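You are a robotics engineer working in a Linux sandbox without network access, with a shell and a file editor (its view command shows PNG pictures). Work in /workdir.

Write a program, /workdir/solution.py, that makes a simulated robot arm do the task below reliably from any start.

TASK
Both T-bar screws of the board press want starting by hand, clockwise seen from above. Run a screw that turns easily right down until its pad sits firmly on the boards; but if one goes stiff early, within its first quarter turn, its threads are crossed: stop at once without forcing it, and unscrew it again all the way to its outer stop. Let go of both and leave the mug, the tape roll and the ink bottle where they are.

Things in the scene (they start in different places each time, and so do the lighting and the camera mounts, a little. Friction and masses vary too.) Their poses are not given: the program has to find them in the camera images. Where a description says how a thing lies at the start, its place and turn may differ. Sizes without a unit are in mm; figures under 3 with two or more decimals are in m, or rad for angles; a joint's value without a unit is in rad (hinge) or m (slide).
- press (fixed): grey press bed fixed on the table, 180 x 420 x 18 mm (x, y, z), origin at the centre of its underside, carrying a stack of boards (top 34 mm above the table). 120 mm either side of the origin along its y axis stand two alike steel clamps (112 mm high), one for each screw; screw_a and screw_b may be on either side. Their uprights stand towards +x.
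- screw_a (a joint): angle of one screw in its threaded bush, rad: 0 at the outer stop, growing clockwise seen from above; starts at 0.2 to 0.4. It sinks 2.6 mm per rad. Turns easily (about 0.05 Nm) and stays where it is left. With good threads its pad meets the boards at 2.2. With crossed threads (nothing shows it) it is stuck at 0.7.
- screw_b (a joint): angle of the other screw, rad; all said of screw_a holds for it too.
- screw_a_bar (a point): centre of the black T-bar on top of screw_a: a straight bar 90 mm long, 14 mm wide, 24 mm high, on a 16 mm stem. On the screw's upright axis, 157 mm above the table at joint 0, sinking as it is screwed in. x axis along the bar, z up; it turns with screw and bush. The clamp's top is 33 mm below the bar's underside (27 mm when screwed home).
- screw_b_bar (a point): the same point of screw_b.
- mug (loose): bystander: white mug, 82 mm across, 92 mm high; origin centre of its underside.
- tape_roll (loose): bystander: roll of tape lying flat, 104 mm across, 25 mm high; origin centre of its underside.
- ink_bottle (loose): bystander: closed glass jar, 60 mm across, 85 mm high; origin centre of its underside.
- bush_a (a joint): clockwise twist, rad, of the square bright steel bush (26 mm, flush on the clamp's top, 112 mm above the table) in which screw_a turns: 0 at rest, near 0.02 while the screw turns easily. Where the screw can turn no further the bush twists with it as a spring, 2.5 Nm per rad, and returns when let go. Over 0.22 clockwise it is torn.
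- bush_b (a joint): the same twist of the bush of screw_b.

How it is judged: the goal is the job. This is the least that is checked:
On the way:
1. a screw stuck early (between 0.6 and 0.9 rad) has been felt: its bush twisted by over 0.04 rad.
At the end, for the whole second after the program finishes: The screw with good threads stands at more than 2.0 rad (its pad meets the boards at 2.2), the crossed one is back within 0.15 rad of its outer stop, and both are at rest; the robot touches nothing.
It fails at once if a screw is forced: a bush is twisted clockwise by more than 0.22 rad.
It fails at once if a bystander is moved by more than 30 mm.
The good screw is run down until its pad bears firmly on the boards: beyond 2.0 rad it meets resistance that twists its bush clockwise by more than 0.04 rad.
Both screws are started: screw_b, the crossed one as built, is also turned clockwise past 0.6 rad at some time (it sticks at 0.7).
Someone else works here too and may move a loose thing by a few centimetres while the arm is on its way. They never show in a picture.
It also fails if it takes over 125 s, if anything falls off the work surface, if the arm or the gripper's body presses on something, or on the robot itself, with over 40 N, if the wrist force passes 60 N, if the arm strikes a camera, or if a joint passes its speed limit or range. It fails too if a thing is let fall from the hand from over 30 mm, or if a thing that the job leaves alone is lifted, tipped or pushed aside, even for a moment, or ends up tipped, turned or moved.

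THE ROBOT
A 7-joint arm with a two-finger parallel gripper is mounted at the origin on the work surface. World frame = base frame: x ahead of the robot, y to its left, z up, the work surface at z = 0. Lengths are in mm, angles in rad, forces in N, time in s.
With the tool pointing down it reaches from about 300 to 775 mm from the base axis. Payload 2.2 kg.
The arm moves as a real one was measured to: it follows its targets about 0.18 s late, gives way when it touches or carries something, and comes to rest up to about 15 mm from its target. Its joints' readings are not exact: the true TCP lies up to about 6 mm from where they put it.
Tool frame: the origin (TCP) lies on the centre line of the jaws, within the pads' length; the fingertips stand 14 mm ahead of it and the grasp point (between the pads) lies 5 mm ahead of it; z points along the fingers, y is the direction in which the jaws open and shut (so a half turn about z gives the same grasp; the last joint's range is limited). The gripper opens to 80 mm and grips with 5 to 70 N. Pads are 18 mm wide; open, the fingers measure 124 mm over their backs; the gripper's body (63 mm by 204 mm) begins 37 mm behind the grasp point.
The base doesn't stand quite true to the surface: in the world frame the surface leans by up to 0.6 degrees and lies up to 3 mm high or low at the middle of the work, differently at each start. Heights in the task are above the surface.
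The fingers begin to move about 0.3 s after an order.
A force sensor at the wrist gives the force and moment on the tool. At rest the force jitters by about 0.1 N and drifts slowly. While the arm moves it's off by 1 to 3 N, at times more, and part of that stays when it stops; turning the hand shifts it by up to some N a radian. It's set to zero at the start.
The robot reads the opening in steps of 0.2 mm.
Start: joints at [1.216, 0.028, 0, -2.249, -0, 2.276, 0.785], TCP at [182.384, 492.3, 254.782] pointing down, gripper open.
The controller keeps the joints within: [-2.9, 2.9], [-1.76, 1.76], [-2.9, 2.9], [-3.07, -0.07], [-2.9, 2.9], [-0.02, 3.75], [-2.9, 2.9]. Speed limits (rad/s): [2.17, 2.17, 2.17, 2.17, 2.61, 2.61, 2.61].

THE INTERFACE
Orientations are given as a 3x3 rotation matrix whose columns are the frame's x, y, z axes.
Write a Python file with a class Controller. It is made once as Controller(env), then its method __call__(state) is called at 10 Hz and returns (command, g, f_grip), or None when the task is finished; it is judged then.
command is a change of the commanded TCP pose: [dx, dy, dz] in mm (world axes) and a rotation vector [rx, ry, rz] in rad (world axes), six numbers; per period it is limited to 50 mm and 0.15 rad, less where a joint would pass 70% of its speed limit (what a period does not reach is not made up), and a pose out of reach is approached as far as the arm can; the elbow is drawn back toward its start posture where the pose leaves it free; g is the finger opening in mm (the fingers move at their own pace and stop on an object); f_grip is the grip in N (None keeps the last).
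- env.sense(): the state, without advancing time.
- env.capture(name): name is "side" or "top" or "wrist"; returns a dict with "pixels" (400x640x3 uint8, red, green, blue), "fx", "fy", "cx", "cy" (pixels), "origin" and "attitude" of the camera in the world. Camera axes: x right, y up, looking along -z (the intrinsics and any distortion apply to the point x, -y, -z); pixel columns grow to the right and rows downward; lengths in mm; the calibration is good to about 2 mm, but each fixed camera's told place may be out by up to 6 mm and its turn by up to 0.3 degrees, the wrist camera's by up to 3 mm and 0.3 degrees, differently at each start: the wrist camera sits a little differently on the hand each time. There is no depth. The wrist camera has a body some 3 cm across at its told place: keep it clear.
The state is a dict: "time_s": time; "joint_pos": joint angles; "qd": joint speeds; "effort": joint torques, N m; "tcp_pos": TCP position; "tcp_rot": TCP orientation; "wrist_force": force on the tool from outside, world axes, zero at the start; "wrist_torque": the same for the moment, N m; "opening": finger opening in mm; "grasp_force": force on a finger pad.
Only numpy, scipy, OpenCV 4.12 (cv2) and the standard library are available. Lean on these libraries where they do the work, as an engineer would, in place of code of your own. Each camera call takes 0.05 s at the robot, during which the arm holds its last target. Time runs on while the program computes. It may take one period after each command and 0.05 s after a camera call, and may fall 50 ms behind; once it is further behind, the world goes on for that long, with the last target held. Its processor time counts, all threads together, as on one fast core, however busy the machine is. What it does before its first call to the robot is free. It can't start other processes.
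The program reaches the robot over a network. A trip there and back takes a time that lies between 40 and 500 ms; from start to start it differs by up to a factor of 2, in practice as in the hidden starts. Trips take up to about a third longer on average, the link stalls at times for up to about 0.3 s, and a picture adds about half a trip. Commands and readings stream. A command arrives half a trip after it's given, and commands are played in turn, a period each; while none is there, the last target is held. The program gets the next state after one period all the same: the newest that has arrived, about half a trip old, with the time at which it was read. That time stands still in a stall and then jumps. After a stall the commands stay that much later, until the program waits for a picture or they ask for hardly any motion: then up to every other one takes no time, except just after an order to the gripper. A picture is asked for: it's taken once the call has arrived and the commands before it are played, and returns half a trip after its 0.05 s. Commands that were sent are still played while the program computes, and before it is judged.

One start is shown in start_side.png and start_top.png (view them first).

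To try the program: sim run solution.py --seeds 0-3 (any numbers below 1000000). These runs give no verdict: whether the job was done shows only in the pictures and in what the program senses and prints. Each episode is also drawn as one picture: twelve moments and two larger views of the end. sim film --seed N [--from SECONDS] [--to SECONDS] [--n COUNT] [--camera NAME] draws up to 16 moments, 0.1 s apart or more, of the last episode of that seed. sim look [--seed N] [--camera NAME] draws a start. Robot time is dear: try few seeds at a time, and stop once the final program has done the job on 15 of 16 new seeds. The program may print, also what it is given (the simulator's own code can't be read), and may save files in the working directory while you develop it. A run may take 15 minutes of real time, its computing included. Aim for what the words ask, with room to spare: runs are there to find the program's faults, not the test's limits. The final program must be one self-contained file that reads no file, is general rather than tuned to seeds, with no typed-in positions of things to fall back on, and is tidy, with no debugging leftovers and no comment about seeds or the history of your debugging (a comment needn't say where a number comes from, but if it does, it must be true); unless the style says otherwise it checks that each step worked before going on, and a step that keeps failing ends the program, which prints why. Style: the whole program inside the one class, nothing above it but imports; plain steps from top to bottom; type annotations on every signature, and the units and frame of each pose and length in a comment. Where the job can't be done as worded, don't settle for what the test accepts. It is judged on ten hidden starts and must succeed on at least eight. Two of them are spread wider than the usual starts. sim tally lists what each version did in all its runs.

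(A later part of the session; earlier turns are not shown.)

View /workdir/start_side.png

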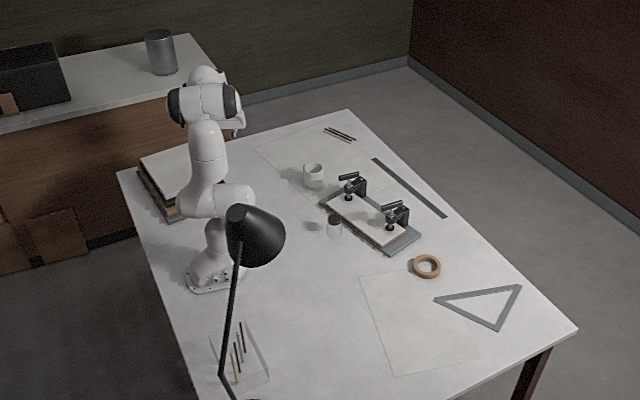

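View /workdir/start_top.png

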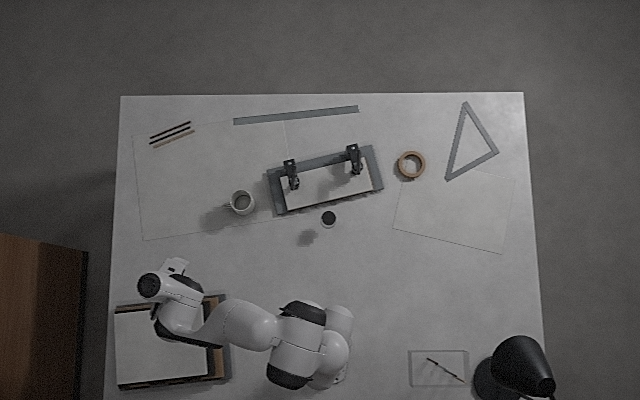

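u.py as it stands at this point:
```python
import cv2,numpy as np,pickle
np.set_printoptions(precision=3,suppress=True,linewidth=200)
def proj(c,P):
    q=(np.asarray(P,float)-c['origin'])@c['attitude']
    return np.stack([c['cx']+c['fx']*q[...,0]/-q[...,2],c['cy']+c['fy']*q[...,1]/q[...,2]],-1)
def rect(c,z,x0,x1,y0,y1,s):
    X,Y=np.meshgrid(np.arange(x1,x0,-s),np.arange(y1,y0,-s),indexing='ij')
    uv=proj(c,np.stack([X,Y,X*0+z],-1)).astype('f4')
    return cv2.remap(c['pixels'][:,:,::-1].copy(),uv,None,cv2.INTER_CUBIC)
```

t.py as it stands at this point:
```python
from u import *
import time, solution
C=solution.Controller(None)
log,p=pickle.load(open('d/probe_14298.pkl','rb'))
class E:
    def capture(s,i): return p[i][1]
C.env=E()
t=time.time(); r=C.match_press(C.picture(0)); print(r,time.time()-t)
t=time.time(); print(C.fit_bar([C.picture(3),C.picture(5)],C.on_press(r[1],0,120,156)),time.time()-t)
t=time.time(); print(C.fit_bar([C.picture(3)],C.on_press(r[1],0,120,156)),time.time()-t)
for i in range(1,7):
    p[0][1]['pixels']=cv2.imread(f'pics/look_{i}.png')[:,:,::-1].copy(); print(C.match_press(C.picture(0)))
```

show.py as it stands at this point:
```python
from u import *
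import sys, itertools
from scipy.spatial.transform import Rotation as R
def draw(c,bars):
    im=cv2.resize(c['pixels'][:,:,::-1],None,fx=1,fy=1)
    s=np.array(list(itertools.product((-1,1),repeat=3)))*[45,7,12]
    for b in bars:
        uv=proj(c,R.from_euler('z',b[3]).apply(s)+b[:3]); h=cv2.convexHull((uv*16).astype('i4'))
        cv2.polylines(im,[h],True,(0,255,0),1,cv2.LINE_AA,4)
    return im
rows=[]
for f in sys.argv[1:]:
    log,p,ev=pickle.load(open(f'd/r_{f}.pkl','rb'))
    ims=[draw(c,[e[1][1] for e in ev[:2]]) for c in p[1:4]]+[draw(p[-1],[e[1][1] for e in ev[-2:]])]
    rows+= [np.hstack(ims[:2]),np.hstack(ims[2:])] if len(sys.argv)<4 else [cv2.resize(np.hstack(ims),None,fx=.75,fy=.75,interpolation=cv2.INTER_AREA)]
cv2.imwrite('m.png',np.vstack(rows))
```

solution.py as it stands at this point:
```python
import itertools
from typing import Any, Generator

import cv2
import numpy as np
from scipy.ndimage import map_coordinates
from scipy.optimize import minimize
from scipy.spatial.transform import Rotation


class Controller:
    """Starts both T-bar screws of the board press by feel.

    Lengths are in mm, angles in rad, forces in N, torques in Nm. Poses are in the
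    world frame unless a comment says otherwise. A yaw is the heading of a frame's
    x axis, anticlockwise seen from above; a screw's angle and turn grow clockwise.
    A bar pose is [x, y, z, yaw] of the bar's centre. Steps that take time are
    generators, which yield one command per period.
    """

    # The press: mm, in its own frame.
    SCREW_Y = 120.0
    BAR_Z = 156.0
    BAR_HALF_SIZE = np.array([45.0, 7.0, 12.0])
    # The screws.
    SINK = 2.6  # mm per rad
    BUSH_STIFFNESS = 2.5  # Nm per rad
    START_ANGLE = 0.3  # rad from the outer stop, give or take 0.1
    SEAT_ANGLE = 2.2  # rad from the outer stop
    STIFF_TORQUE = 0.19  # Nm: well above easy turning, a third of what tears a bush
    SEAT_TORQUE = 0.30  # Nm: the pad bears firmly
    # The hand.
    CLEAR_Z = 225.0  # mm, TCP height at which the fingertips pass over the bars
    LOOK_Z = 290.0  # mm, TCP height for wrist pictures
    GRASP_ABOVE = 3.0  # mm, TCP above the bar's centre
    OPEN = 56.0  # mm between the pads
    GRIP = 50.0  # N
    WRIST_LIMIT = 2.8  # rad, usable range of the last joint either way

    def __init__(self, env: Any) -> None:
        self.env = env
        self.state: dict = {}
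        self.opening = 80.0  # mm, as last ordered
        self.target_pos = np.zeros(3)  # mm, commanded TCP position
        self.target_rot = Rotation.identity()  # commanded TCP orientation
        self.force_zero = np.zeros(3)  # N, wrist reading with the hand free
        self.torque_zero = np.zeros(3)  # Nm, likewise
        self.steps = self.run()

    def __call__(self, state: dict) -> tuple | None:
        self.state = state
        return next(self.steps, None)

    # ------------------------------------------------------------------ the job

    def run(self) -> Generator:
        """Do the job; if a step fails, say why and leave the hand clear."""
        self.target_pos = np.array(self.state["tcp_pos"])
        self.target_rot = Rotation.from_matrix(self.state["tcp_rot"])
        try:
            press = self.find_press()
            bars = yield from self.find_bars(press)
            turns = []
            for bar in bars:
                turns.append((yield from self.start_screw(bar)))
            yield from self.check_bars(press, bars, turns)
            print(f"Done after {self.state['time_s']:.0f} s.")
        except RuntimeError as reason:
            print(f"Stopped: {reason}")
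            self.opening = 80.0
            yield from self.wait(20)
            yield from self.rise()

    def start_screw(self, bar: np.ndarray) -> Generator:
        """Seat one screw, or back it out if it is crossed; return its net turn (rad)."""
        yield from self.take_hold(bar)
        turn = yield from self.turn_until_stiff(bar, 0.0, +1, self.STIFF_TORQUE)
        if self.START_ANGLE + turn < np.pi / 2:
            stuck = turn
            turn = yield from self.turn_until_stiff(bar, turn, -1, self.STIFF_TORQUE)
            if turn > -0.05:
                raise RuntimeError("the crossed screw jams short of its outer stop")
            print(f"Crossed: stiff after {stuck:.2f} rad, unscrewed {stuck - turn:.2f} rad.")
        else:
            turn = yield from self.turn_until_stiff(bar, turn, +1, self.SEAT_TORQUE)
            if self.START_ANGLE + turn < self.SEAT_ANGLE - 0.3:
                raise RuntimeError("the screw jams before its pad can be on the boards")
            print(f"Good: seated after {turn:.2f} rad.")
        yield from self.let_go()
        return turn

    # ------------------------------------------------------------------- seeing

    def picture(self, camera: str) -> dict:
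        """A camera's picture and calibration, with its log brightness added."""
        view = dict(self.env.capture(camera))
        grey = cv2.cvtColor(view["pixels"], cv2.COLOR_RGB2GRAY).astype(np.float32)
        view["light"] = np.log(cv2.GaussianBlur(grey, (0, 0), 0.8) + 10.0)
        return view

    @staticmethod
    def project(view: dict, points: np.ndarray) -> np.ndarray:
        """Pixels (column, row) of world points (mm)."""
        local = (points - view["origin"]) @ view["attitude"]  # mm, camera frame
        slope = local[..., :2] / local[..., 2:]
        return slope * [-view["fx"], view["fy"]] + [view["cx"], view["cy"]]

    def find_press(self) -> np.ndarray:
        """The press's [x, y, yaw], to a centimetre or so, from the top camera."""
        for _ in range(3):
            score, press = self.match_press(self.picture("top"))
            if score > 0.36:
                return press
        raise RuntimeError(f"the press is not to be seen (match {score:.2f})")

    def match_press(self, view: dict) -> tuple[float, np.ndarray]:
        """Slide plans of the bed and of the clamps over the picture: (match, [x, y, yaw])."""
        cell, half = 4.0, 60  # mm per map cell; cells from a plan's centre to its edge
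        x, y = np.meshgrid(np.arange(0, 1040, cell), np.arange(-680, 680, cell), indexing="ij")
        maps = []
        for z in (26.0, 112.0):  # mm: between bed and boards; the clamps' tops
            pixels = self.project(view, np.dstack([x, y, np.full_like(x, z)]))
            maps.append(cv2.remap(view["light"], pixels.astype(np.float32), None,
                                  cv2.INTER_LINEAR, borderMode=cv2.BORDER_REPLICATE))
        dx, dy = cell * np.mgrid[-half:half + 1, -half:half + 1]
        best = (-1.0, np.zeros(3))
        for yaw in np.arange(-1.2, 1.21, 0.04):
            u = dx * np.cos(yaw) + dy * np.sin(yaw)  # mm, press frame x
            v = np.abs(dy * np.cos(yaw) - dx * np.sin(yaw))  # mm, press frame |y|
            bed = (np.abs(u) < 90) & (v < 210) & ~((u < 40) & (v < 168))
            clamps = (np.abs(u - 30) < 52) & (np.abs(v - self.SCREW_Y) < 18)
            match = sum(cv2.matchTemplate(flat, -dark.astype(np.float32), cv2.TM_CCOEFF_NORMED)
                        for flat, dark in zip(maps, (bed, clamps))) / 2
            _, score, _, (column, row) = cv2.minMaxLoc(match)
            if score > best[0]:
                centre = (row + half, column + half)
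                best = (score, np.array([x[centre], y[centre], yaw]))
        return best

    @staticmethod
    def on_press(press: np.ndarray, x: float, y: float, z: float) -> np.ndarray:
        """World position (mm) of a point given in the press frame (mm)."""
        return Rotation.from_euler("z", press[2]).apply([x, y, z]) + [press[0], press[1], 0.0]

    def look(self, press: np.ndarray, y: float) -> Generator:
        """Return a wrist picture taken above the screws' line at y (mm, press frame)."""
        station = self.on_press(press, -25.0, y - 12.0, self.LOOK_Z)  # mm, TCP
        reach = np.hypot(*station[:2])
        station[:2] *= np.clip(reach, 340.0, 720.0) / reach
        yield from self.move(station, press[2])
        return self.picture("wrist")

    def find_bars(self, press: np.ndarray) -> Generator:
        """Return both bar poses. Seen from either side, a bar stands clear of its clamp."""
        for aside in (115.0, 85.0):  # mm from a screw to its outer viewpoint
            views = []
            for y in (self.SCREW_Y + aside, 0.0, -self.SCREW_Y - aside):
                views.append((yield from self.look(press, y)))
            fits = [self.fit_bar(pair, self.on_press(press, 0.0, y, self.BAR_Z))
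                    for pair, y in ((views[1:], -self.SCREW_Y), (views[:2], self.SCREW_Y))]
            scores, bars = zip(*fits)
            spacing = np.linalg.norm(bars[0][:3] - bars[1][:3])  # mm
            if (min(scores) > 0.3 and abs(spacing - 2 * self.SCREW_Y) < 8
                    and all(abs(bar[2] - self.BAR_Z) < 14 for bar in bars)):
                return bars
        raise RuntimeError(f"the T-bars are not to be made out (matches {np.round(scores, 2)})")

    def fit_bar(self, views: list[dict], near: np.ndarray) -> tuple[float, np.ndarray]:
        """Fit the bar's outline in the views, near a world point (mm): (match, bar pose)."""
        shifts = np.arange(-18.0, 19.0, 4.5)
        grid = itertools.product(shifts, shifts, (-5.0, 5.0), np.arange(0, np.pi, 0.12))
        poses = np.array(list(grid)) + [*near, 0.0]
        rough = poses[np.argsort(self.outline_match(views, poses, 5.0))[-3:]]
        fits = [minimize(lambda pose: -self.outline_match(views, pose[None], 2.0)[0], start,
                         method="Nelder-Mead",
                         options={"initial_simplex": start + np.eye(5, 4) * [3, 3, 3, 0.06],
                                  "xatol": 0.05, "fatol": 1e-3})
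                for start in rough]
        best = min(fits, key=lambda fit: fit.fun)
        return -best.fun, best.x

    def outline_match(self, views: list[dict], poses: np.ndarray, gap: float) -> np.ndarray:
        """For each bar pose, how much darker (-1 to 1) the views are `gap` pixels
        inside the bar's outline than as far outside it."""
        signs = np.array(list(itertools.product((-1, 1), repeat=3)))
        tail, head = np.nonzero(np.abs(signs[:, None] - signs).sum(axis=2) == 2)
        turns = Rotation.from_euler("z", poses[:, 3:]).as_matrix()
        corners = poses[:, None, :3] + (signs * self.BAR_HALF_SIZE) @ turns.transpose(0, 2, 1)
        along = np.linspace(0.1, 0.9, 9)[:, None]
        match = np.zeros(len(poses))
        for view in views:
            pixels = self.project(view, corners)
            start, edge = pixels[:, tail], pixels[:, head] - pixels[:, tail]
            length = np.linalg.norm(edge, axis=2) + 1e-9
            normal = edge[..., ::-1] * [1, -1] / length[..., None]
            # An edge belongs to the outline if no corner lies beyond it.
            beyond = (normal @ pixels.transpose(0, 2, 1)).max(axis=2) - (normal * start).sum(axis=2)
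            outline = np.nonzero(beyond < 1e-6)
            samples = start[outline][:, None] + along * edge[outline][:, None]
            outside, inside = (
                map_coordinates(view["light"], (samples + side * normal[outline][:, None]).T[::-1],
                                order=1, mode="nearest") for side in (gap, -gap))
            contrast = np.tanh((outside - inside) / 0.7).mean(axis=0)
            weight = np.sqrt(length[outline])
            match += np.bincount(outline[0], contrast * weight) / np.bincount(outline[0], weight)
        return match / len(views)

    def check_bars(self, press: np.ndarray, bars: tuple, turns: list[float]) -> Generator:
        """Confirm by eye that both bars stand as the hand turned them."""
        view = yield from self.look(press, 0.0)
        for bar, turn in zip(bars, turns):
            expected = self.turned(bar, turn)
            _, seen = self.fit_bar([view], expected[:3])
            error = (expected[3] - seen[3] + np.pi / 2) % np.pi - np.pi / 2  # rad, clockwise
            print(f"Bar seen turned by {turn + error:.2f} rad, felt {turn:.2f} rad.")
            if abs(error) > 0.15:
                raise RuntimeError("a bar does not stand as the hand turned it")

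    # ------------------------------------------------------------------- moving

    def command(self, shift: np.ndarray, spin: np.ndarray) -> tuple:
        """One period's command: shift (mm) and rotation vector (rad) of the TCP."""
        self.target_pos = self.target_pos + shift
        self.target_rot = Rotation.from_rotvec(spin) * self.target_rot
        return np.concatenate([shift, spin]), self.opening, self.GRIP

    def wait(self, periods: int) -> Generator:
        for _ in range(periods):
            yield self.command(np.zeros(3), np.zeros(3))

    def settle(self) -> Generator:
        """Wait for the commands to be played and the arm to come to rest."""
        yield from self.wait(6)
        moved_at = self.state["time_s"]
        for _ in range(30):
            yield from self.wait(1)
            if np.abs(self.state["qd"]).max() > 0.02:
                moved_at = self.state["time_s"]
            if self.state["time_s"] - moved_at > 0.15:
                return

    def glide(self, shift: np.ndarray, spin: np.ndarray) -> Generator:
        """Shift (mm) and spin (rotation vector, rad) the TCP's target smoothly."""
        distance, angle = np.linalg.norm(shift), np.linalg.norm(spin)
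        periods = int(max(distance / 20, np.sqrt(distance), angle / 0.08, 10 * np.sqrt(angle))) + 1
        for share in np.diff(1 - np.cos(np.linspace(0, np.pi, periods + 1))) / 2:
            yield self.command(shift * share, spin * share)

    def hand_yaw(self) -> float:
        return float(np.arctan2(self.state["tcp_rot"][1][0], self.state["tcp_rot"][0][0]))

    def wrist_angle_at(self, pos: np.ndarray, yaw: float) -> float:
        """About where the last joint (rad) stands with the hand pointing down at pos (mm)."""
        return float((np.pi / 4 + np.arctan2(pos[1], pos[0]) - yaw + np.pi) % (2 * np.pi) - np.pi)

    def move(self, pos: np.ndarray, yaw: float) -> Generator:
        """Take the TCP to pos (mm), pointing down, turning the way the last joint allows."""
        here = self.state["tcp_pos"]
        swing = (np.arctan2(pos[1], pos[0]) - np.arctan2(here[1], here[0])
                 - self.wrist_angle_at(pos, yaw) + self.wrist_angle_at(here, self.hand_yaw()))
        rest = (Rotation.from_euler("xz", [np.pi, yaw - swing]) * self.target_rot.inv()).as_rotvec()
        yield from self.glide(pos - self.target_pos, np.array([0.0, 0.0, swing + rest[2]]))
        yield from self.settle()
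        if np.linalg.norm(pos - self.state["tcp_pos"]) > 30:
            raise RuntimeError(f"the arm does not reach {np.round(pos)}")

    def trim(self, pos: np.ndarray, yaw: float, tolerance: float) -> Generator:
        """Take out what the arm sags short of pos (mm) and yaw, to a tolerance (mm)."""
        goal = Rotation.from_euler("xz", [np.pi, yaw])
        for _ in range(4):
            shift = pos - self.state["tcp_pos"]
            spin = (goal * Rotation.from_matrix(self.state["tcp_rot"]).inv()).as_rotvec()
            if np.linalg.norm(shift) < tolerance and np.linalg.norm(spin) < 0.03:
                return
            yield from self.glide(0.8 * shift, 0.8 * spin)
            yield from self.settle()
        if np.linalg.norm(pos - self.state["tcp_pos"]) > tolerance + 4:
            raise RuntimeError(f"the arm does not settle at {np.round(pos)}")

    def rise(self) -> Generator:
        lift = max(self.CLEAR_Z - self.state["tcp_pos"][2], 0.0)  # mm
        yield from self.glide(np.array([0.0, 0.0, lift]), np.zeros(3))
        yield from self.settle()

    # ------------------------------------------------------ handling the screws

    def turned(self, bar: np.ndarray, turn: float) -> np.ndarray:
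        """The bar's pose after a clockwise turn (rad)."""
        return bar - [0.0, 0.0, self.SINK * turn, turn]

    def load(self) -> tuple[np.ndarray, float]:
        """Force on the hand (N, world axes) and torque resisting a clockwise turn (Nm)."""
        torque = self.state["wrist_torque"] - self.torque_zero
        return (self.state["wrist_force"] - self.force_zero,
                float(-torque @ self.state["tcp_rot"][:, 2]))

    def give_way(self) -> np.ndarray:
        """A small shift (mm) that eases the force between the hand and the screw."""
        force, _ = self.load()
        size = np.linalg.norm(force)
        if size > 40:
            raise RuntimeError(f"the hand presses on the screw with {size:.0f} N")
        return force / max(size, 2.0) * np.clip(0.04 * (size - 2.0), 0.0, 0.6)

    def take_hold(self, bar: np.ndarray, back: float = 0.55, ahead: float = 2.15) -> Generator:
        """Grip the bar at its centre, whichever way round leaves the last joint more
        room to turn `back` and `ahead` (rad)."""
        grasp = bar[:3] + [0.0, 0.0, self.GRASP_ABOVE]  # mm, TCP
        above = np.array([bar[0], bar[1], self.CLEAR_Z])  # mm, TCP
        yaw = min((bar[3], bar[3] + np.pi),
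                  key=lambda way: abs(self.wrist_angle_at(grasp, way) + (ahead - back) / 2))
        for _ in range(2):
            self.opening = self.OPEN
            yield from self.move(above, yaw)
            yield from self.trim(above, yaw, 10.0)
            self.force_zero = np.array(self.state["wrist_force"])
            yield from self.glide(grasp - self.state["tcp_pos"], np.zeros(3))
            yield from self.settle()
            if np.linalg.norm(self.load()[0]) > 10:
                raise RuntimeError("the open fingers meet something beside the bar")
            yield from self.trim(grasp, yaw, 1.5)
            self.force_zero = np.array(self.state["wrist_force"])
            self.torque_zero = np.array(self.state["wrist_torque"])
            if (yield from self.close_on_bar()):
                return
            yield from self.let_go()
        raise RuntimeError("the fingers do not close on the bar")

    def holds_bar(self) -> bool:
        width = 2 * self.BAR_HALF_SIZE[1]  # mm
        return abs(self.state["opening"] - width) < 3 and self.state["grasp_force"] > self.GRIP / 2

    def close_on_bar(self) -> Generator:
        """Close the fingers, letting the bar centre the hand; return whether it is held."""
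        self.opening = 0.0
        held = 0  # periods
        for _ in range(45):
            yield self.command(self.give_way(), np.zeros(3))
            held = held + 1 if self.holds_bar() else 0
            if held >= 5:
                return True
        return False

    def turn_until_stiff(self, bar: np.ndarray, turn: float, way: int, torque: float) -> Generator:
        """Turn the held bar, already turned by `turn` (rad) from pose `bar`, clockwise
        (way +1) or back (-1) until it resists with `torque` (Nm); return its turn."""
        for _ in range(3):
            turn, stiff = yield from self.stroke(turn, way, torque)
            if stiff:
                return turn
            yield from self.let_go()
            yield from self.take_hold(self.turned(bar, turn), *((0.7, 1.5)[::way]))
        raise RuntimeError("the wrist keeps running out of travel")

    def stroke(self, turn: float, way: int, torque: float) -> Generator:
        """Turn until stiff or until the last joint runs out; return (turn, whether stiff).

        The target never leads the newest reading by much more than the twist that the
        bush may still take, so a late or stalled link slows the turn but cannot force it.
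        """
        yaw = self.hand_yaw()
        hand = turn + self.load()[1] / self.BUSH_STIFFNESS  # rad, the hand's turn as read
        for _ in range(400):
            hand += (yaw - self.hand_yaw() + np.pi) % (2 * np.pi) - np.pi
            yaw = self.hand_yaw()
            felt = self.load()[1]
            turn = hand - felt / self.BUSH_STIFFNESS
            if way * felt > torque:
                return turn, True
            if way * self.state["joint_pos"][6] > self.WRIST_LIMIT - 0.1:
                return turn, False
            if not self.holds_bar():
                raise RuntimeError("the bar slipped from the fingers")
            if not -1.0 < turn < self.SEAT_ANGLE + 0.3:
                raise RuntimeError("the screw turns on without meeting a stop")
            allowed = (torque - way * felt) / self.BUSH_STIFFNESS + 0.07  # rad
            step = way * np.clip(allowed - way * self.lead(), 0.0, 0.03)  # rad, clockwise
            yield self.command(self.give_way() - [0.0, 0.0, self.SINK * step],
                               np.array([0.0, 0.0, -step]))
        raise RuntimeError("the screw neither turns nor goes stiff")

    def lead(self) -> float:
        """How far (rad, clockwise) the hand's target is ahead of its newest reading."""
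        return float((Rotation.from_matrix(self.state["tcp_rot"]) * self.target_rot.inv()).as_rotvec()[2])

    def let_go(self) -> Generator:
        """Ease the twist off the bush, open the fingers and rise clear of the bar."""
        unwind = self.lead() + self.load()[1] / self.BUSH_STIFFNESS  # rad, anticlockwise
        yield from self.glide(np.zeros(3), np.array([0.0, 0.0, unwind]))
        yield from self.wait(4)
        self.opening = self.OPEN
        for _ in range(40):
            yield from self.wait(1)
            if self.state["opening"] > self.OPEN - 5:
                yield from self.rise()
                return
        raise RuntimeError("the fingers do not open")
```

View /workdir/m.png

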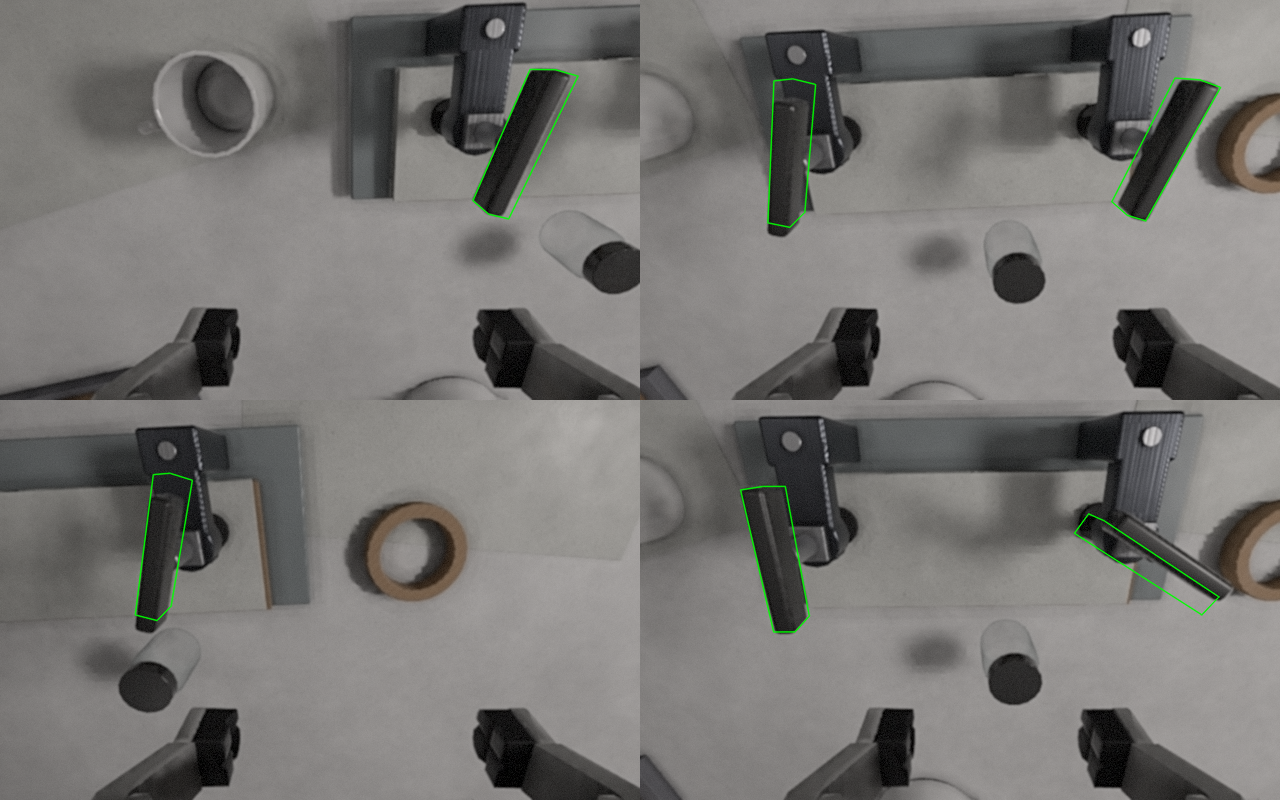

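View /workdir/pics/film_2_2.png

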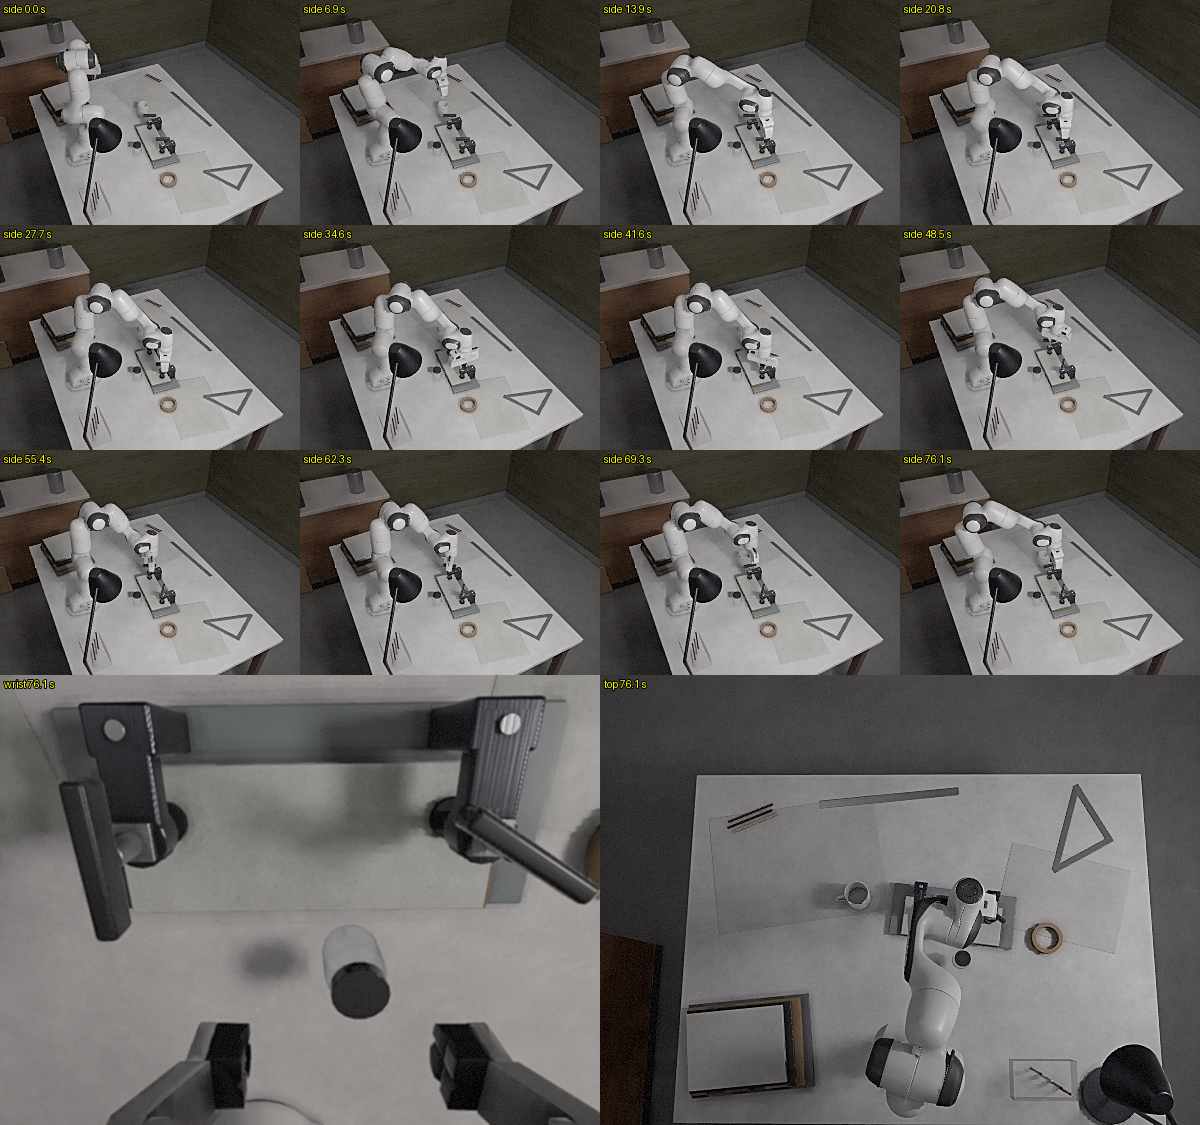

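```bash
cd /workdir; cat > ba.py <<'E'
from u import *
from scipy.optimize import least_squares
from scipy.spatial.transform import Rotation as R
_,pp=pickle.load(open('d/probe_14298.pkl','rb'))
log,p,ev=pickle.load(open('d/r_14298.pkl','rb'))
V=[pp[i][1] for i in range(3,8)]+p[1:]
# view, point, uv
O=[(0,0,510,115),(1,0,569,128),(2,0,161,138),(2,1,562,166),(4,1,430,344),(5,0,495,28),(6,0,156,54),(6,1,501,37),(7,1,167,50),(8,0,151,40),(8,1,511,37),
 (0,2,379,71),(1,2,388,70),(2,2,96,79),(5,2,353,17),(6,2,102,37),(8,2,95,22),(2,3,602,117),(7,3,299,26),(6,3,551,15),(8,3,563,16)]
def res(x,mode):
    P=x[6:].reshape(-1,3); r=[]
    for v,k,a,b in O:
        c=dict(V[v]); T=c['attitude']@np.array([[0,.93,.368],[1,0,0],[0,.368,-.93]]).T
        D=R.from_rotvec(T@(x[:3]*mode[:3])).as_matrix()
        tcp=c['origin']-T@[81.4,-12.8,-77.8]
        c['origin']=tcp+D@(c['origin']-tcp)+T@(x[3:6]*mode[3:]); c['attitude']=D@c['attitude']
        r+=list(proj(c,P[k])-[a,b])
    return np.r_[r,x[:3]*1,x[3:6]*.1]
for mode in ([0]*6,[0,0,1,0,0,0],[1,1,1,0,0,0],[1]*6):
    f=least_squares(res,np.r_[np.zeros(6),520,-15,115,490,-250,115,550,80,18,500,-330,18],args=(np.array(mode),))
    print(mode,np.sqrt(np.mean(f.fun**2)),f.x[:6],f.x[6:].reshape(-1,3),sep='\n')
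print(f.fun.reshape(-1,2).T)
E
python3 ba.py; sim film --seed 2 --from 27 --to 42 --n 6 --camera wrist
```

```text
[0, 0, 0, 0, 0, 0]
5.240837583164211
[0. 0. 0. 0. 0. 0.]
[[ 517.195  -15.627  107.662]
 [ 488.807 -254.745  104.982]
 [ 545.335   71.607    9.565]
 [ 500.39  -346.059   13.49 ]]
[0, 0, 1, 0, 0, 0]
1.2343502630630074
[ 0.     0.     0.047 -0.     0.     0.   ]
[[ 517.086  -17.777  107.344]
 [ 485.02  -256.959  105.19 ]
 [ 549.205   67.428   10.995]
 [ 492.716 -349.401   13.227]]
[1, 1, 1, 0, 0, 0]
1.0270529174406844
[ 0.018  0.001  0.047 -0.    -0.    -0.   ]
[[ 517.559  -13.855  107.092]
 [ 485.426 -252.829  105.601]
 [ 549.736   72.505   13.959]
 [ 493.649 -344.148   10.415]]
[1, 1, 1, 1, 1, 1]
0.7653453969038174
[ 0.038 -0.01   0.048  5.245  5.665 -2.152]
[[ 521.181  -15.526  108.137]
 [ 489.015 -254.653  105.697]
 [ 552.592   72.145   18.05 ]
 [ 496.093 -344.502    8.408]]
[[ 0.259  0.481  0.067  0.776 -0.351 -0.547  0.272 -0.896  0.581 -0.426 -0.355  0.963  0.786  0.992 -1.655 -0.672 -0.445  0.276  0.588  0.2   -1.224  0.038  0.048  0.567]
 [-0.413  0.362 -1.161  1.725 -0.457  0.022  0.481  0.003 -0.367  0.87  -1.529  0.124 -1.008  0.116  1.005  0.905 -0.6    1.671 -1.101  0.329 -1.049 -0.01   0.524 -0.215]]
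picture: /workdir/pics/part_0_2.png
```

View /workdir/pics/part_0_2.png

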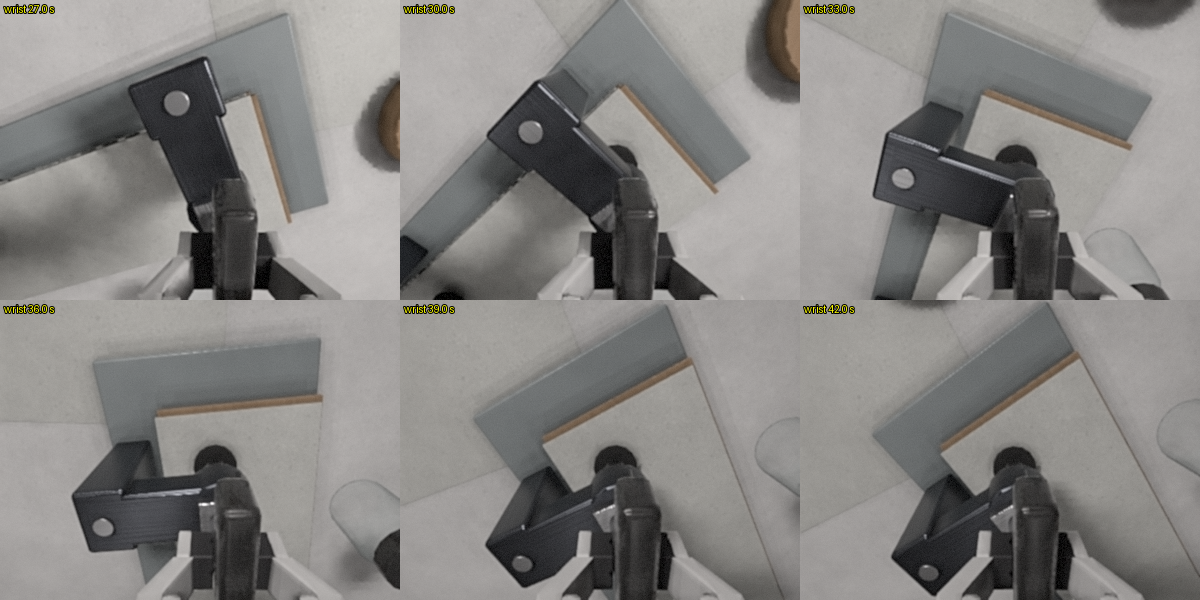

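```bash
cd /workdir; cat > lg2.py <<'E'
from u import *
import sys
log,p,ev=pickle.load(open(f'd/r_{sys.argv[1]}.pkl','rb'))
a,b,k=map(float,sys.argv[2:5])
for s in log[::int(k)]:
    R=s['tcp_rot']
    if a<=s['time_s']<=b: print(f"{s['time_s']:.2f}",s['tcp_pos'].round(2),f"yaw {np.arctan2(R[1,0],R[0,0]):.3f}",R[:2,2],s['wrist_torque'],s['wrist_force'].round(1),s['joint_pos'].round(4),s['effort'][6].round(2))
E
python3 lg2.py 14298 26 43 4; python3 -c "
from u import *
log,p,ev=pickle.load(open('d/r_14298.pkl','rb'))
cv2.imwrite('m.png',np.vstack([np.hstack([rect(p[i],z,350,560,-330,60,0.6) for z in (106,154)]) for i in (2,4)]))"
```

View /workdir/m.png

```text
26.26 [ 422.27 -249.65  150.02] yaw -0.437 [-0.001  0.   ] [ 0.01  -0.017 -0.002] [-0.3 -0.3  0.1] [-0.554  0.141  0.02  -2.43  -0.006  2.57   0.693] 0.4
26.64 [ 422.27 -249.64  150.02] yaw -0.437 [-0.001  0.   ] [ 0.009 -0.022 -0.004] [-0.2 -0.3  0.2] [-0.554  0.141  0.019 -2.43  -0.006  2.57   0.693] 0.4
27.04 [ 424.56 -245.53  150.09] yaw -0.435 [0.    0.003] [-1.064  0.668  0.074] [-2.5 -3.2 -0.3] [-0.544  0.14   0.019 -2.431  0.001  2.57   0.694] 0.49
27.45 [ 423.97 -246.45  150.07] yaw -0.437 [0.    0.003] [ 0.207 -0.119 -0.005] [0.2 1.  0.1] [-0.542  0.14   0.015 -2.431  0.001  2.57   0.694] 0.4
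27.84 [ 423.96 -246.44  150.07] yaw -0.437 [0.    0.003] [ 0.206 -0.117  0.003] [0.2 1.1 0.1] [-0.542  0.14   0.015 -2.431  0.001  2.57   0.694] 0.57
28.25 [ 423.68 -246.79  149.92] yaw -0.526 [0.001 0.002] [ 0.136 -0.18   0.029] [ 0.8  0.4 -0.7] [-0.54   0.14   0.012 -2.432  0.001  2.571  0.782] 0.48
28.63 [ 423.5 -247.   149.8] yaw -0.579 [0.001 0.002] [ 0.119 -0.221  0.047] [ 1.   0.5 -1. ] [-0.538  0.14   0.009 -2.432  0.001  2.572  0.835] 0.6
29.05 [ 423.2  -247.27  149.59] yaw -0.660 [0.001 0.001] [ 0.06  -0.254  0.036] [ 0.9  0.  -1.3] [-0.533  0.14   0.004 -2.433  0.001  2.574  0.915] 0.56
29.46 [ 422.89 -247.52  149.39] yaw -0.741 [ 0.001 -0.   ] [-0.023 -0.288  0.039] [ 0.9 -0.2 -1.7] [-0.528  0.14  -0.001 -2.434  0.001  2.575  0.995] 0.54
29.85 [ 422.63 -247.7   149.24] yaw -0.804 [ 0.001 -0.001] [-0.071 -0.309  0.055] [ 0.8 -0.4 -2.3] [-0.526  0.14  -0.004 -2.435  0.001  2.576  1.058] 0.59
30.26 [ 422.31 -247.91  149.05] yaw -0.878 [ 0.001 -0.001] [-0.115 -0.331  0.049] [ 1.  -0.6 -2.6] [-0.523  0.14  -0.008 -2.436  0.001  2.577  1.132] 0.58
30.63 [ 421.98 -248.1   148.86] yaw -0.952 [ 0.001 -0.002] [-0.183 -0.339  0.049] [ 0.5 -1.  -2.7] [-0.52   0.14  -0.011 -2.436  0.001  2.578  1.206] 0.56
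31.05 [ 421.69 -248.23  148.69] yaw -1.018 [ 0.001 -0.002] [-0.206 -0.343  0.043] [ 0.9 -1.1 -3.1] [-0.518  0.14  -0.014 -2.437  0.001  2.578  1.271] 0.54
31.46 [ 421.51 -248.31  148.59] yaw -1.058 [ 0.001 -0.002] [-0.252 -0.326  0.043] [ 0.8 -1.2 -3. ] [-0.517  0.14  -0.015 -2.437  0.001  2.579  1.311] 0.56
31.86 [ 421.14 -248.47  148.41] yaw -1.133 [ 0.    -0.002] [-0.28  -0.339  0.048] [ 0.8 -1.1 -3.3] [-0.515  0.14  -0.017 -2.438  0.001  2.579  1.385] 0.57
32.24 [ 420.95 -248.52  148.28] yaw -1.176 [-0.    -0.002] [-0.308 -0.334  0.058] [ 0.5 -1.4 -3.2] [-0.515  0.14  -0.018 -2.438  0.001  2.579  1.427] 0.6
32.66 [ 420.57 -248.64  148.09] yaw -1.253 [-0.001 -0.002] [-0.338 -0.306  0.049] [ 0.6 -1.7 -3.4] [-0.513  0.14  -0.02  -2.439  0.001  2.579  1.504] 0.58
33.06 [ 420.34 -248.71  147.97] yaw -1.301 [-0.001 -0.002] [-0.347 -0.296  0.054] [ 0.3 -1.7 -3.3] [-0.513  0.14  -0.02  -2.439  0.001  2.579  1.552] 0.58
33.46 [ 420.01 -248.77  147.79] yaw -1.371 [-0.002 -0.002] [-0.367 -0.257  0.057] [ 0.2 -1.6 -3.1] [-0.512  0.14  -0.022 -2.439  0.001  2.579  1.622] 0.54
33.85 [ 419.77 -248.8   147.64] yaw -1.422 [-0.002 -0.002] [-0.358 -0.226  0.064] [-0.4 -1.5 -3.1] [-0.511  0.14  -0.023 -2.44   0.001  2.579  1.673] 0.56
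34.25 [ 419.46 -248.86  147.47] yaw -1.488 [-0.003 -0.002] [-0.353 -0.162  0.048] [-0.2 -1.7 -2.7] [-0.51   0.14  -0.024 -2.44   0.001  2.579  1.738] 0.53
34.65 [ 419.2  -248.88  147.31] yaw -1.542 [-0.003 -0.001] [-0.329 -0.112  0.055] [-0.7 -1.3 -2.4] [-0.51   0.14  -0.025 -2.441  0.001  2.579  1.792] 0.6
35.04 [ 418.93 -248.89  147.14] yaw -1.606 [-0.003 -0.001] [-0.298 -0.023  0.067] [-1.2 -1.2 -2. ] [-0.509  0.14  -0.026 -2.441  0.001  2.579  1.856] 0.58
35.46 [ 418.66 -248.88  146.97] yaw -1.667 [-0.004 -0.001] [-0.276  0.065  0.062] [-1.8 -0.7 -1.4] [-0.508  0.14  -0.027 -2.442  0.001  2.579  1.916] 0.6
35.83 [ 418.41 -248.86  146.81] yaw -1.725 [-0.005 -0.001] [-0.232  0.166  0.054] [-1.9 -0.6 -0.5] [-0.507  0.14  -0.028 -2.442  0.001  2.579  1.975] 0.55
36.25 [ 418.17 -248.83  146.64] yaw -1.787 [-0.005 -0.002] [-0.172  0.272  0.066] [-2.5 -0.2 -0.1] [-0.507  0.14  -0.029 -2.443 -0.     2.579  2.038] 0.6
36.65 [ 417.94 -248.78  146.48] yaw -1.846 [-0.006 -0.002] [-0.12   0.372  0.076] [-3.2 -0.3  0.6] [-0.506  0.14  -0.029 -2.443 -0.001  2.579  2.098] 0.59
37.03 [ 417.73 -248.7   146.32] yaw -1.904 [-0.007 -0.002] [-0.057  0.505  0.075] [-3.5  0.2  1.4] [-0.506  0.14  -0.03  -2.444 -0.002  2.579  2.156] 0.58
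37.44 [ 417.52 -248.62  146.15] yaw -1.963 [-0.007 -0.002] [0.013 0.631 0.073] [-4.4  0.5  2. ] [-0.505  0.14  -0.03  -2.444 -0.003  2.579  2.216] 0.56
37.85 [ 417.34 -248.53  146.  ] yaw -2.023 [-0.008 -0.002] [0.171 0.867 0.086] [-5.   1.1  4.2] [-0.505  0.14  -0.03  -2.445 -0.003  2.579  2.276] 0.59
38.25 [ 417.18 -248.4   145.99] yaw -2.073 [-0.008 -0.003] [0.285 1.013 0.124] [-6.2  1.7  5.4] [-0.505  0.14  -0.03  -2.445 -0.004  2.579  2.327] 0.62
38.65 [ 416.91 -248.23  146.  ] yaw -2.121 [-0.009 -0.003] [0.273 0.97  0.155] [-5.7  1.9  4.8] [-0.505  0.139 -0.03  -2.446 -0.005  2.579  2.376] 0.64
39.06 [ 416.69 -248.12  145.99] yaw -2.154 [-0.009 -0.003] [0.235 0.881 0.183] [-5.5  1.6  4.5] [-0.505  0.139 -0.03  -2.447 -0.005  2.579  2.409] 0.68
39.45 [ 416.45 -248.    145.99] yaw -2.190 [-0.009 -0.003] [0.233 0.789 0.204] [-4.8  1.5  4.1] [-0.505  0.138 -0.03  -2.447 -0.006  2.579  2.446] 0.69
39.86 [ 416.25 -247.91  146.  ] yaw -2.220 [-0.009 -0.003] [0.224 0.755 0.227] [-4.9  1.8  3.6] [-0.505  0.138 -0.03  -2.448 -0.006  2.579  2.475] 0.79
40.26 [ 415.92 -247.68  145.99] yaw -2.280 [-0.01  -0.004] [0.213 0.72  0.256] [-4.5  1.5  3.6] [-0.505  0.137 -0.03  -2.449 -0.007  2.579  2.537] 0.76
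40.63 [ 415.77 -247.57  146.  ] yaw -2.309 [-0.01  -0.004] [0.227 0.685 0.279] [-4.4  1.7  3.4] [-0.505  0.136 -0.03  -2.45  -0.007  2.579  2.566] 0.81
41.04 [ 415.57 -247.42  146.  ] yaw -2.344 [-0.01  -0.004] [0.218 0.626 0.297] [-4.1  1.6  3.1] [-0.505  0.136 -0.03  -2.45  -0.008  2.579  2.602] 0.8
41.43 [ 415.43 -247.32  146.01] yaw -2.370 [-0.01  -0.004] [0.175 0.592 0.319] [-3.8  1.5  2.8] [-0.505  0.135 -0.03  -2.451 -0.008  2.579  2.627] 0.81
41.86 [ 415.43 -247.3   146.03] yaw -2.306 [-0.014 -0.009] [-0.306  0.09   0.067] [-2.  -0.7  0.2] [-0.504  0.135 -0.03  -2.451 -0.02   2.579  2.574] -0.47
42.26 [ 415.42 -247.32  146.03] yaw -2.244 [-0.014 -0.01 ] [-0.749 -0.567 -0.013] [ 1.2 -2.8 -2.6] [-0.504  0.135 -0.03  -2.451 -0.021  2.579  2.513] -0.53
42.64 [ 416.88 -244.86  146.04] yaw -2.236 [-0.013 -0.009] [-0.004 -0.074  0.002] [-0.2  0.   0.1] [-0.504  0.135 -0.025 -2.451 -0.021  2.579  2.512] -0.41
```

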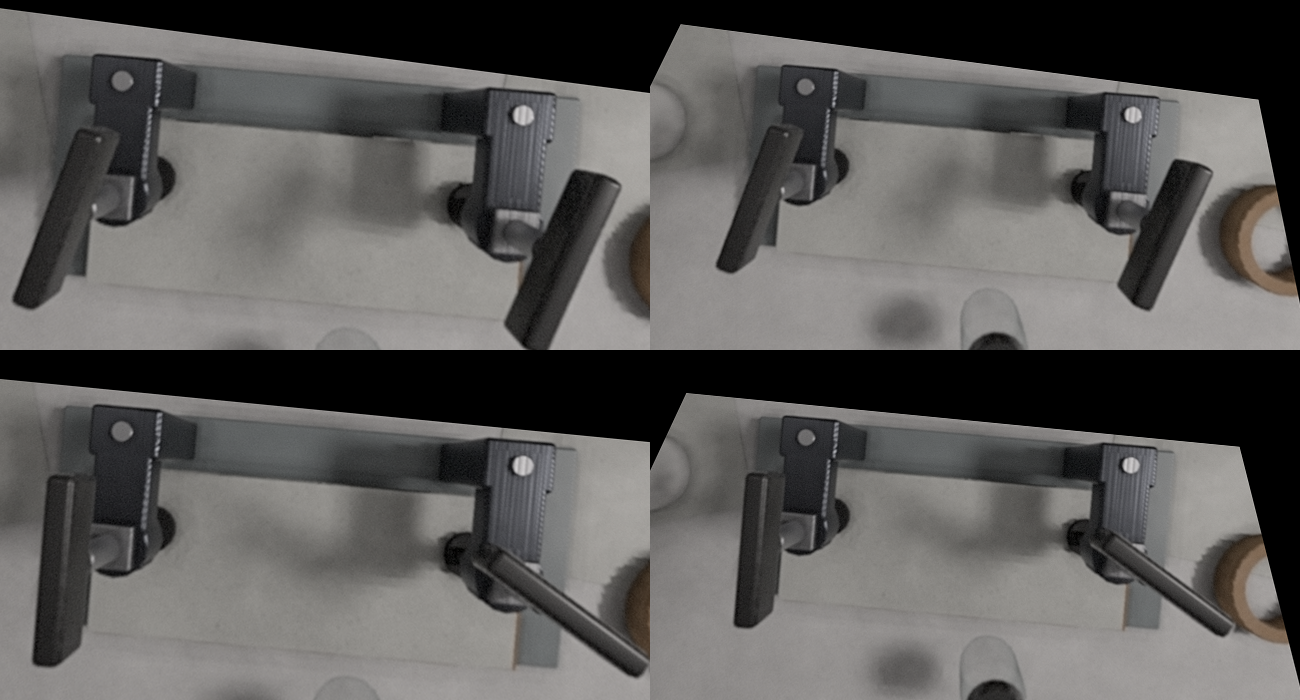

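```bash
cd /workdir; python3 - <<'E'
s=open('solution.py').read()
def rep(a,b):
    global s
    assert s.count(a)==1,a
    s=s.replace(a,b)
rep('''    A bar pose is [x, y, z, yaw] of the bar's centre. Steps that take time are
    generators, which yield one command per period.
''','''    A bar pose is [x, y, z, yaw, skew]: the bar's centre, its yaw as the hand reads
    it, and the error of that reading, which swings the wrist camera about the TCP.
    Steps that take time are generators, which yield one command per period.
''')
rep('''    BAR_HALF_SIZE = np.array([45.0, 7.0, 12.0])
''','''    BAR_WIDTH = 14.0
    BAR_HALF_SIZE = np.array([44.0, 6.2, 11.2])  # a little under size, for its rounded edges
''')
rep('''        width = 2 * self.BAR_HALF_SIZE[1]  # mm
        return abs(self.state["opening"] - width) < 3 and self.state["grasp_force"] > self.GRIP / 2
''','''        return (abs(self.state["opening"] - self.BAR_WIDTH) < 3
                and self.state["grasp_force"] > self.GRIP / 2)
''')
rep('GRASP_ABOVE = 3.0  # mm, TCP above the bar\'s centre','GRASP_ABOVE = 7.0  # mm, TCP above the bar\'s centre: the pads stay off the stem')
rep('''with its log brightness added."""''','''with its log brightness and the TCP (mm) added."""''')
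rep('''+ 10.0)
        return view''','''+ 10.0)
        view["tcp"] = np.array(self.state["tcp_pos"])
        return view''')
rep('''        shifts = np.arange(-18.0, 19.0, 4.5)
        grid = itertools.product(shifts, shifts, (-5.0, 5.0), np.arange(0, np.pi, 0.12))
        poses = np.array(list(grid)) + [*near, 0.0]
        rough = poses[np.argsort(self.outline_match(views, poses, 5.0))[-3:]]
''','''        grid = itertools.product(np.arange(-21, 22, 7), np.arange(-24, 25, 4), (-7, 0, 7),
                                 np.arange(0, np.pi, 0.12), (-0.04, 0.0, 0.04))
        poses = np.array(list(grid)) + [*near, 0.0, 0.0]
        rough = poses[np.argsort(self.outline_match(views, poses, 5.0))[-5:]]
''')
rep('np.eye(5, 4) * [3, 3, 3, 0.06]','np.eye(6, 5) * [4, 3, 3, 0.06, 0.03]')
rep('''poses[:, 3:]).as_matrix()
        corners = poses[:, None, :3] + (signs * self.BAR_HALF_SIZE) @ turns.transpose(0, 2, 1)
''','''poses[:, 3:4]).as_matrix()
        corners = (signs * self.BAR_HALF_SIZE) @ turns.transpose(0, 2, 1)  # mm from the centre
''')
rep('''            pixels = self.project(view, corners)
''','''            centres = poses[:, :3] + poses[:, 4:] * np.cross([0, 0, 1], poses[:, :3] - view["tcp"])
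            pixels = self.project(view, centres[:, None] + corners)
''')
rep('''            expected = self.turned(bar, turn)
            _, seen = self.fit_bar([view], expected[:3])
            error = (expected[3] - seen[3] + np.pi / 2) % np.pi - np.pi / 2  # rad, clockwise
''','''            offsets = np.array(list(itertools.product(
                (-3, 0, 3), (-3, 0, 3), (0,), np.arange(-np.pi / 2, np.pi / 2, 0.01), (0,))))
            matches = self.outline_match([view], self.turned(bar, turn) + offsets, 3.0)
            error = -offsets[np.argmax(matches), 3]  # rad, clockwise
''')
rep('self.SINK * turn, turn]','self.SINK * turn, turn, 0.0]')
open('solution.py','w').write(s)
E
cat > t.py <<'E'
from u import *
import time, solution,sys
C=solution.Controller(None)
for f in sys.argv[1:]:
  log,p,ev=pickle.load(open(f'd/r_{f}.pkl','rb'))
  class E:
    def capture(s,i): return p[i]
  C.env=E()
  def pic(i):
    c=p[i]; T=c['attitude']@np.array([[0,.93,.368],[1,0,0],[0,.368,-.93]]).T
    C.state={'tcp_pos':c.get('tcp',c['origin']-T@[81.4,-12.8,-77.8])}; return C.picture(i)
  r=C.match_press(pic(0)); print(f,r)
  for v,y in (((2,3),-120),((1,2),120)):
    t=time.time(); n=C.on_press(r[1],0,y,156); o=C.fit_bar([pic(i) for i in v],n); print('  ',round(o[0],2),o[1],o[1][:3]-n,round(time.time()-t,2))
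E
python3 t.py 14298; python3 -c "
from u import *
log,p,ev=pickle.load(open('d/r_14298.pkl','rb'))
for s in log:
  if 14<s['time_s']<17.6: print(s['time_s'],s['qd'])"
```

```text
14298 (0.560634195804596, array([ 436.  , -116.  ,   -0.12]))
   0.59 [ 417.076 -248.062  153.347    2.71     0.037] [ -4.559 -12.924  -2.653] 0.75
   0.52 [448.882  -9.14  153.769   2.765   0.037] [ -1.483 -12.277  -2.231] 0.73
14.0917 [-0.173  0.229 -0.032  0.238  0.052 -0.001 -0.244]
14.1833 [-0.161  0.192 -0.     0.201  0.051  0.    -0.194]
14.275 [-0.111  0.144  0.001  0.147  0.032 -0.009 -0.125]
14.3917 [-0.044  0.072 -0.     0.069  0.011 -0.012 -0.042]
14.4833 [-0.045  0.026  0.047  0.028  0.004 -0.007 -0.008]
14.5833 [-0.061  0.001  0.072  0.002  0.001 -0.006  0.001]
14.6833 [-0.074 -0.003  0.083 -0.001  0.    -0.001  0.001]
14.7917 [-0.075 -0.     0.074 -0.001  0.002 -0.002 -0.002]
14.8833 [-0.076  0.002  0.075  0.001  0.002  0.     0.002]
14.9917 [-0.073 -0.001  0.071 -0.     0.003 -0.002 -0.001]
15.0917 [-0.07  -0.001  0.068 -0.001  0.002 -0.002 -0.   ]
15.1833 [-0.068  0.001  0.068 -0.     0.002 -0.001 -0.002]
15.2833 [-0.067 -0.002  0.065  0.003  0.001 -0.002 -0.   ]
15.3833 [-0.061  0.     0.059 -0.003  0.002  0.002 -0.001]
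15.4833 [-0.063  0.     0.061 -0.004  0.003 -0.    -0.002]
15.575 [-0.058  0.001  0.057 -0.003  0.002 -0.001 -0.001]
15.6917 [-0.059 -0.     0.056 -0.     0.003  0.    -0.   ]
15.775 [-0.054 -0.002  0.055 -0.001  0.001  0.001 -0.001]
15.8917 [-0.049 -0.001  0.053  0.001  0.001  0.001 -0.001]
15.9917 [-0.051  0.001  0.049  0.002  0.002 -0.    -0.   ]
16.0667 [-0.046  0.002  0.046 -0.     0.002 -0.001 -0.   ]
16.175 [-0.05  -0.001  0.046 -0.004  0.002  0.001 -0.001]
16.2833 [-0.045 -0.     0.045  0.002  0.003  0.001 -0.002]
16.3917 [-0.045 -0.003  0.043 -0.     0.002 -0.003 -0.002]
16.4833 [-0.04  -0.     0.041  0.001  0.     0.002 -0.001]
16.5917 [-0.04  -0.002  0.038 -0.001  0.002 -0.001 -0.004]
16.6917 [-0.039 -0.001  0.039 -0.002  0.001  0.002  0.   ]
16.775 [-0.037  0.     0.039  0.001 -0.     0.001 -0.003]
16.7917 [-0.037 -0.003  0.032  0.     0.003  0.002 -0.001]
16.9917 [-0.033 -0.001  0.037  0.002  0.001  0.002 -0.   ]
17.0667 [-0.037  0.001  0.036  0.    -0.001  0.003 -0.001]
17.1833 [-0.03  -0.002  0.03   0.002  0.002  0.005  0.004]
17.2583 [-0.03  -0.001  0.027  0.001 -0.     0.001  0.001]
17.3833 [-0.029 -0.003  0.034 -0.003  0.003  0.001 -0.002]
17.4917 [-0.035  0.004  0.032 -0.004  0.003  0.002 -0.002]
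17.5917 [-0.029 -0.     0.027 -0.002 -0.002 -0.004  0.002]
```

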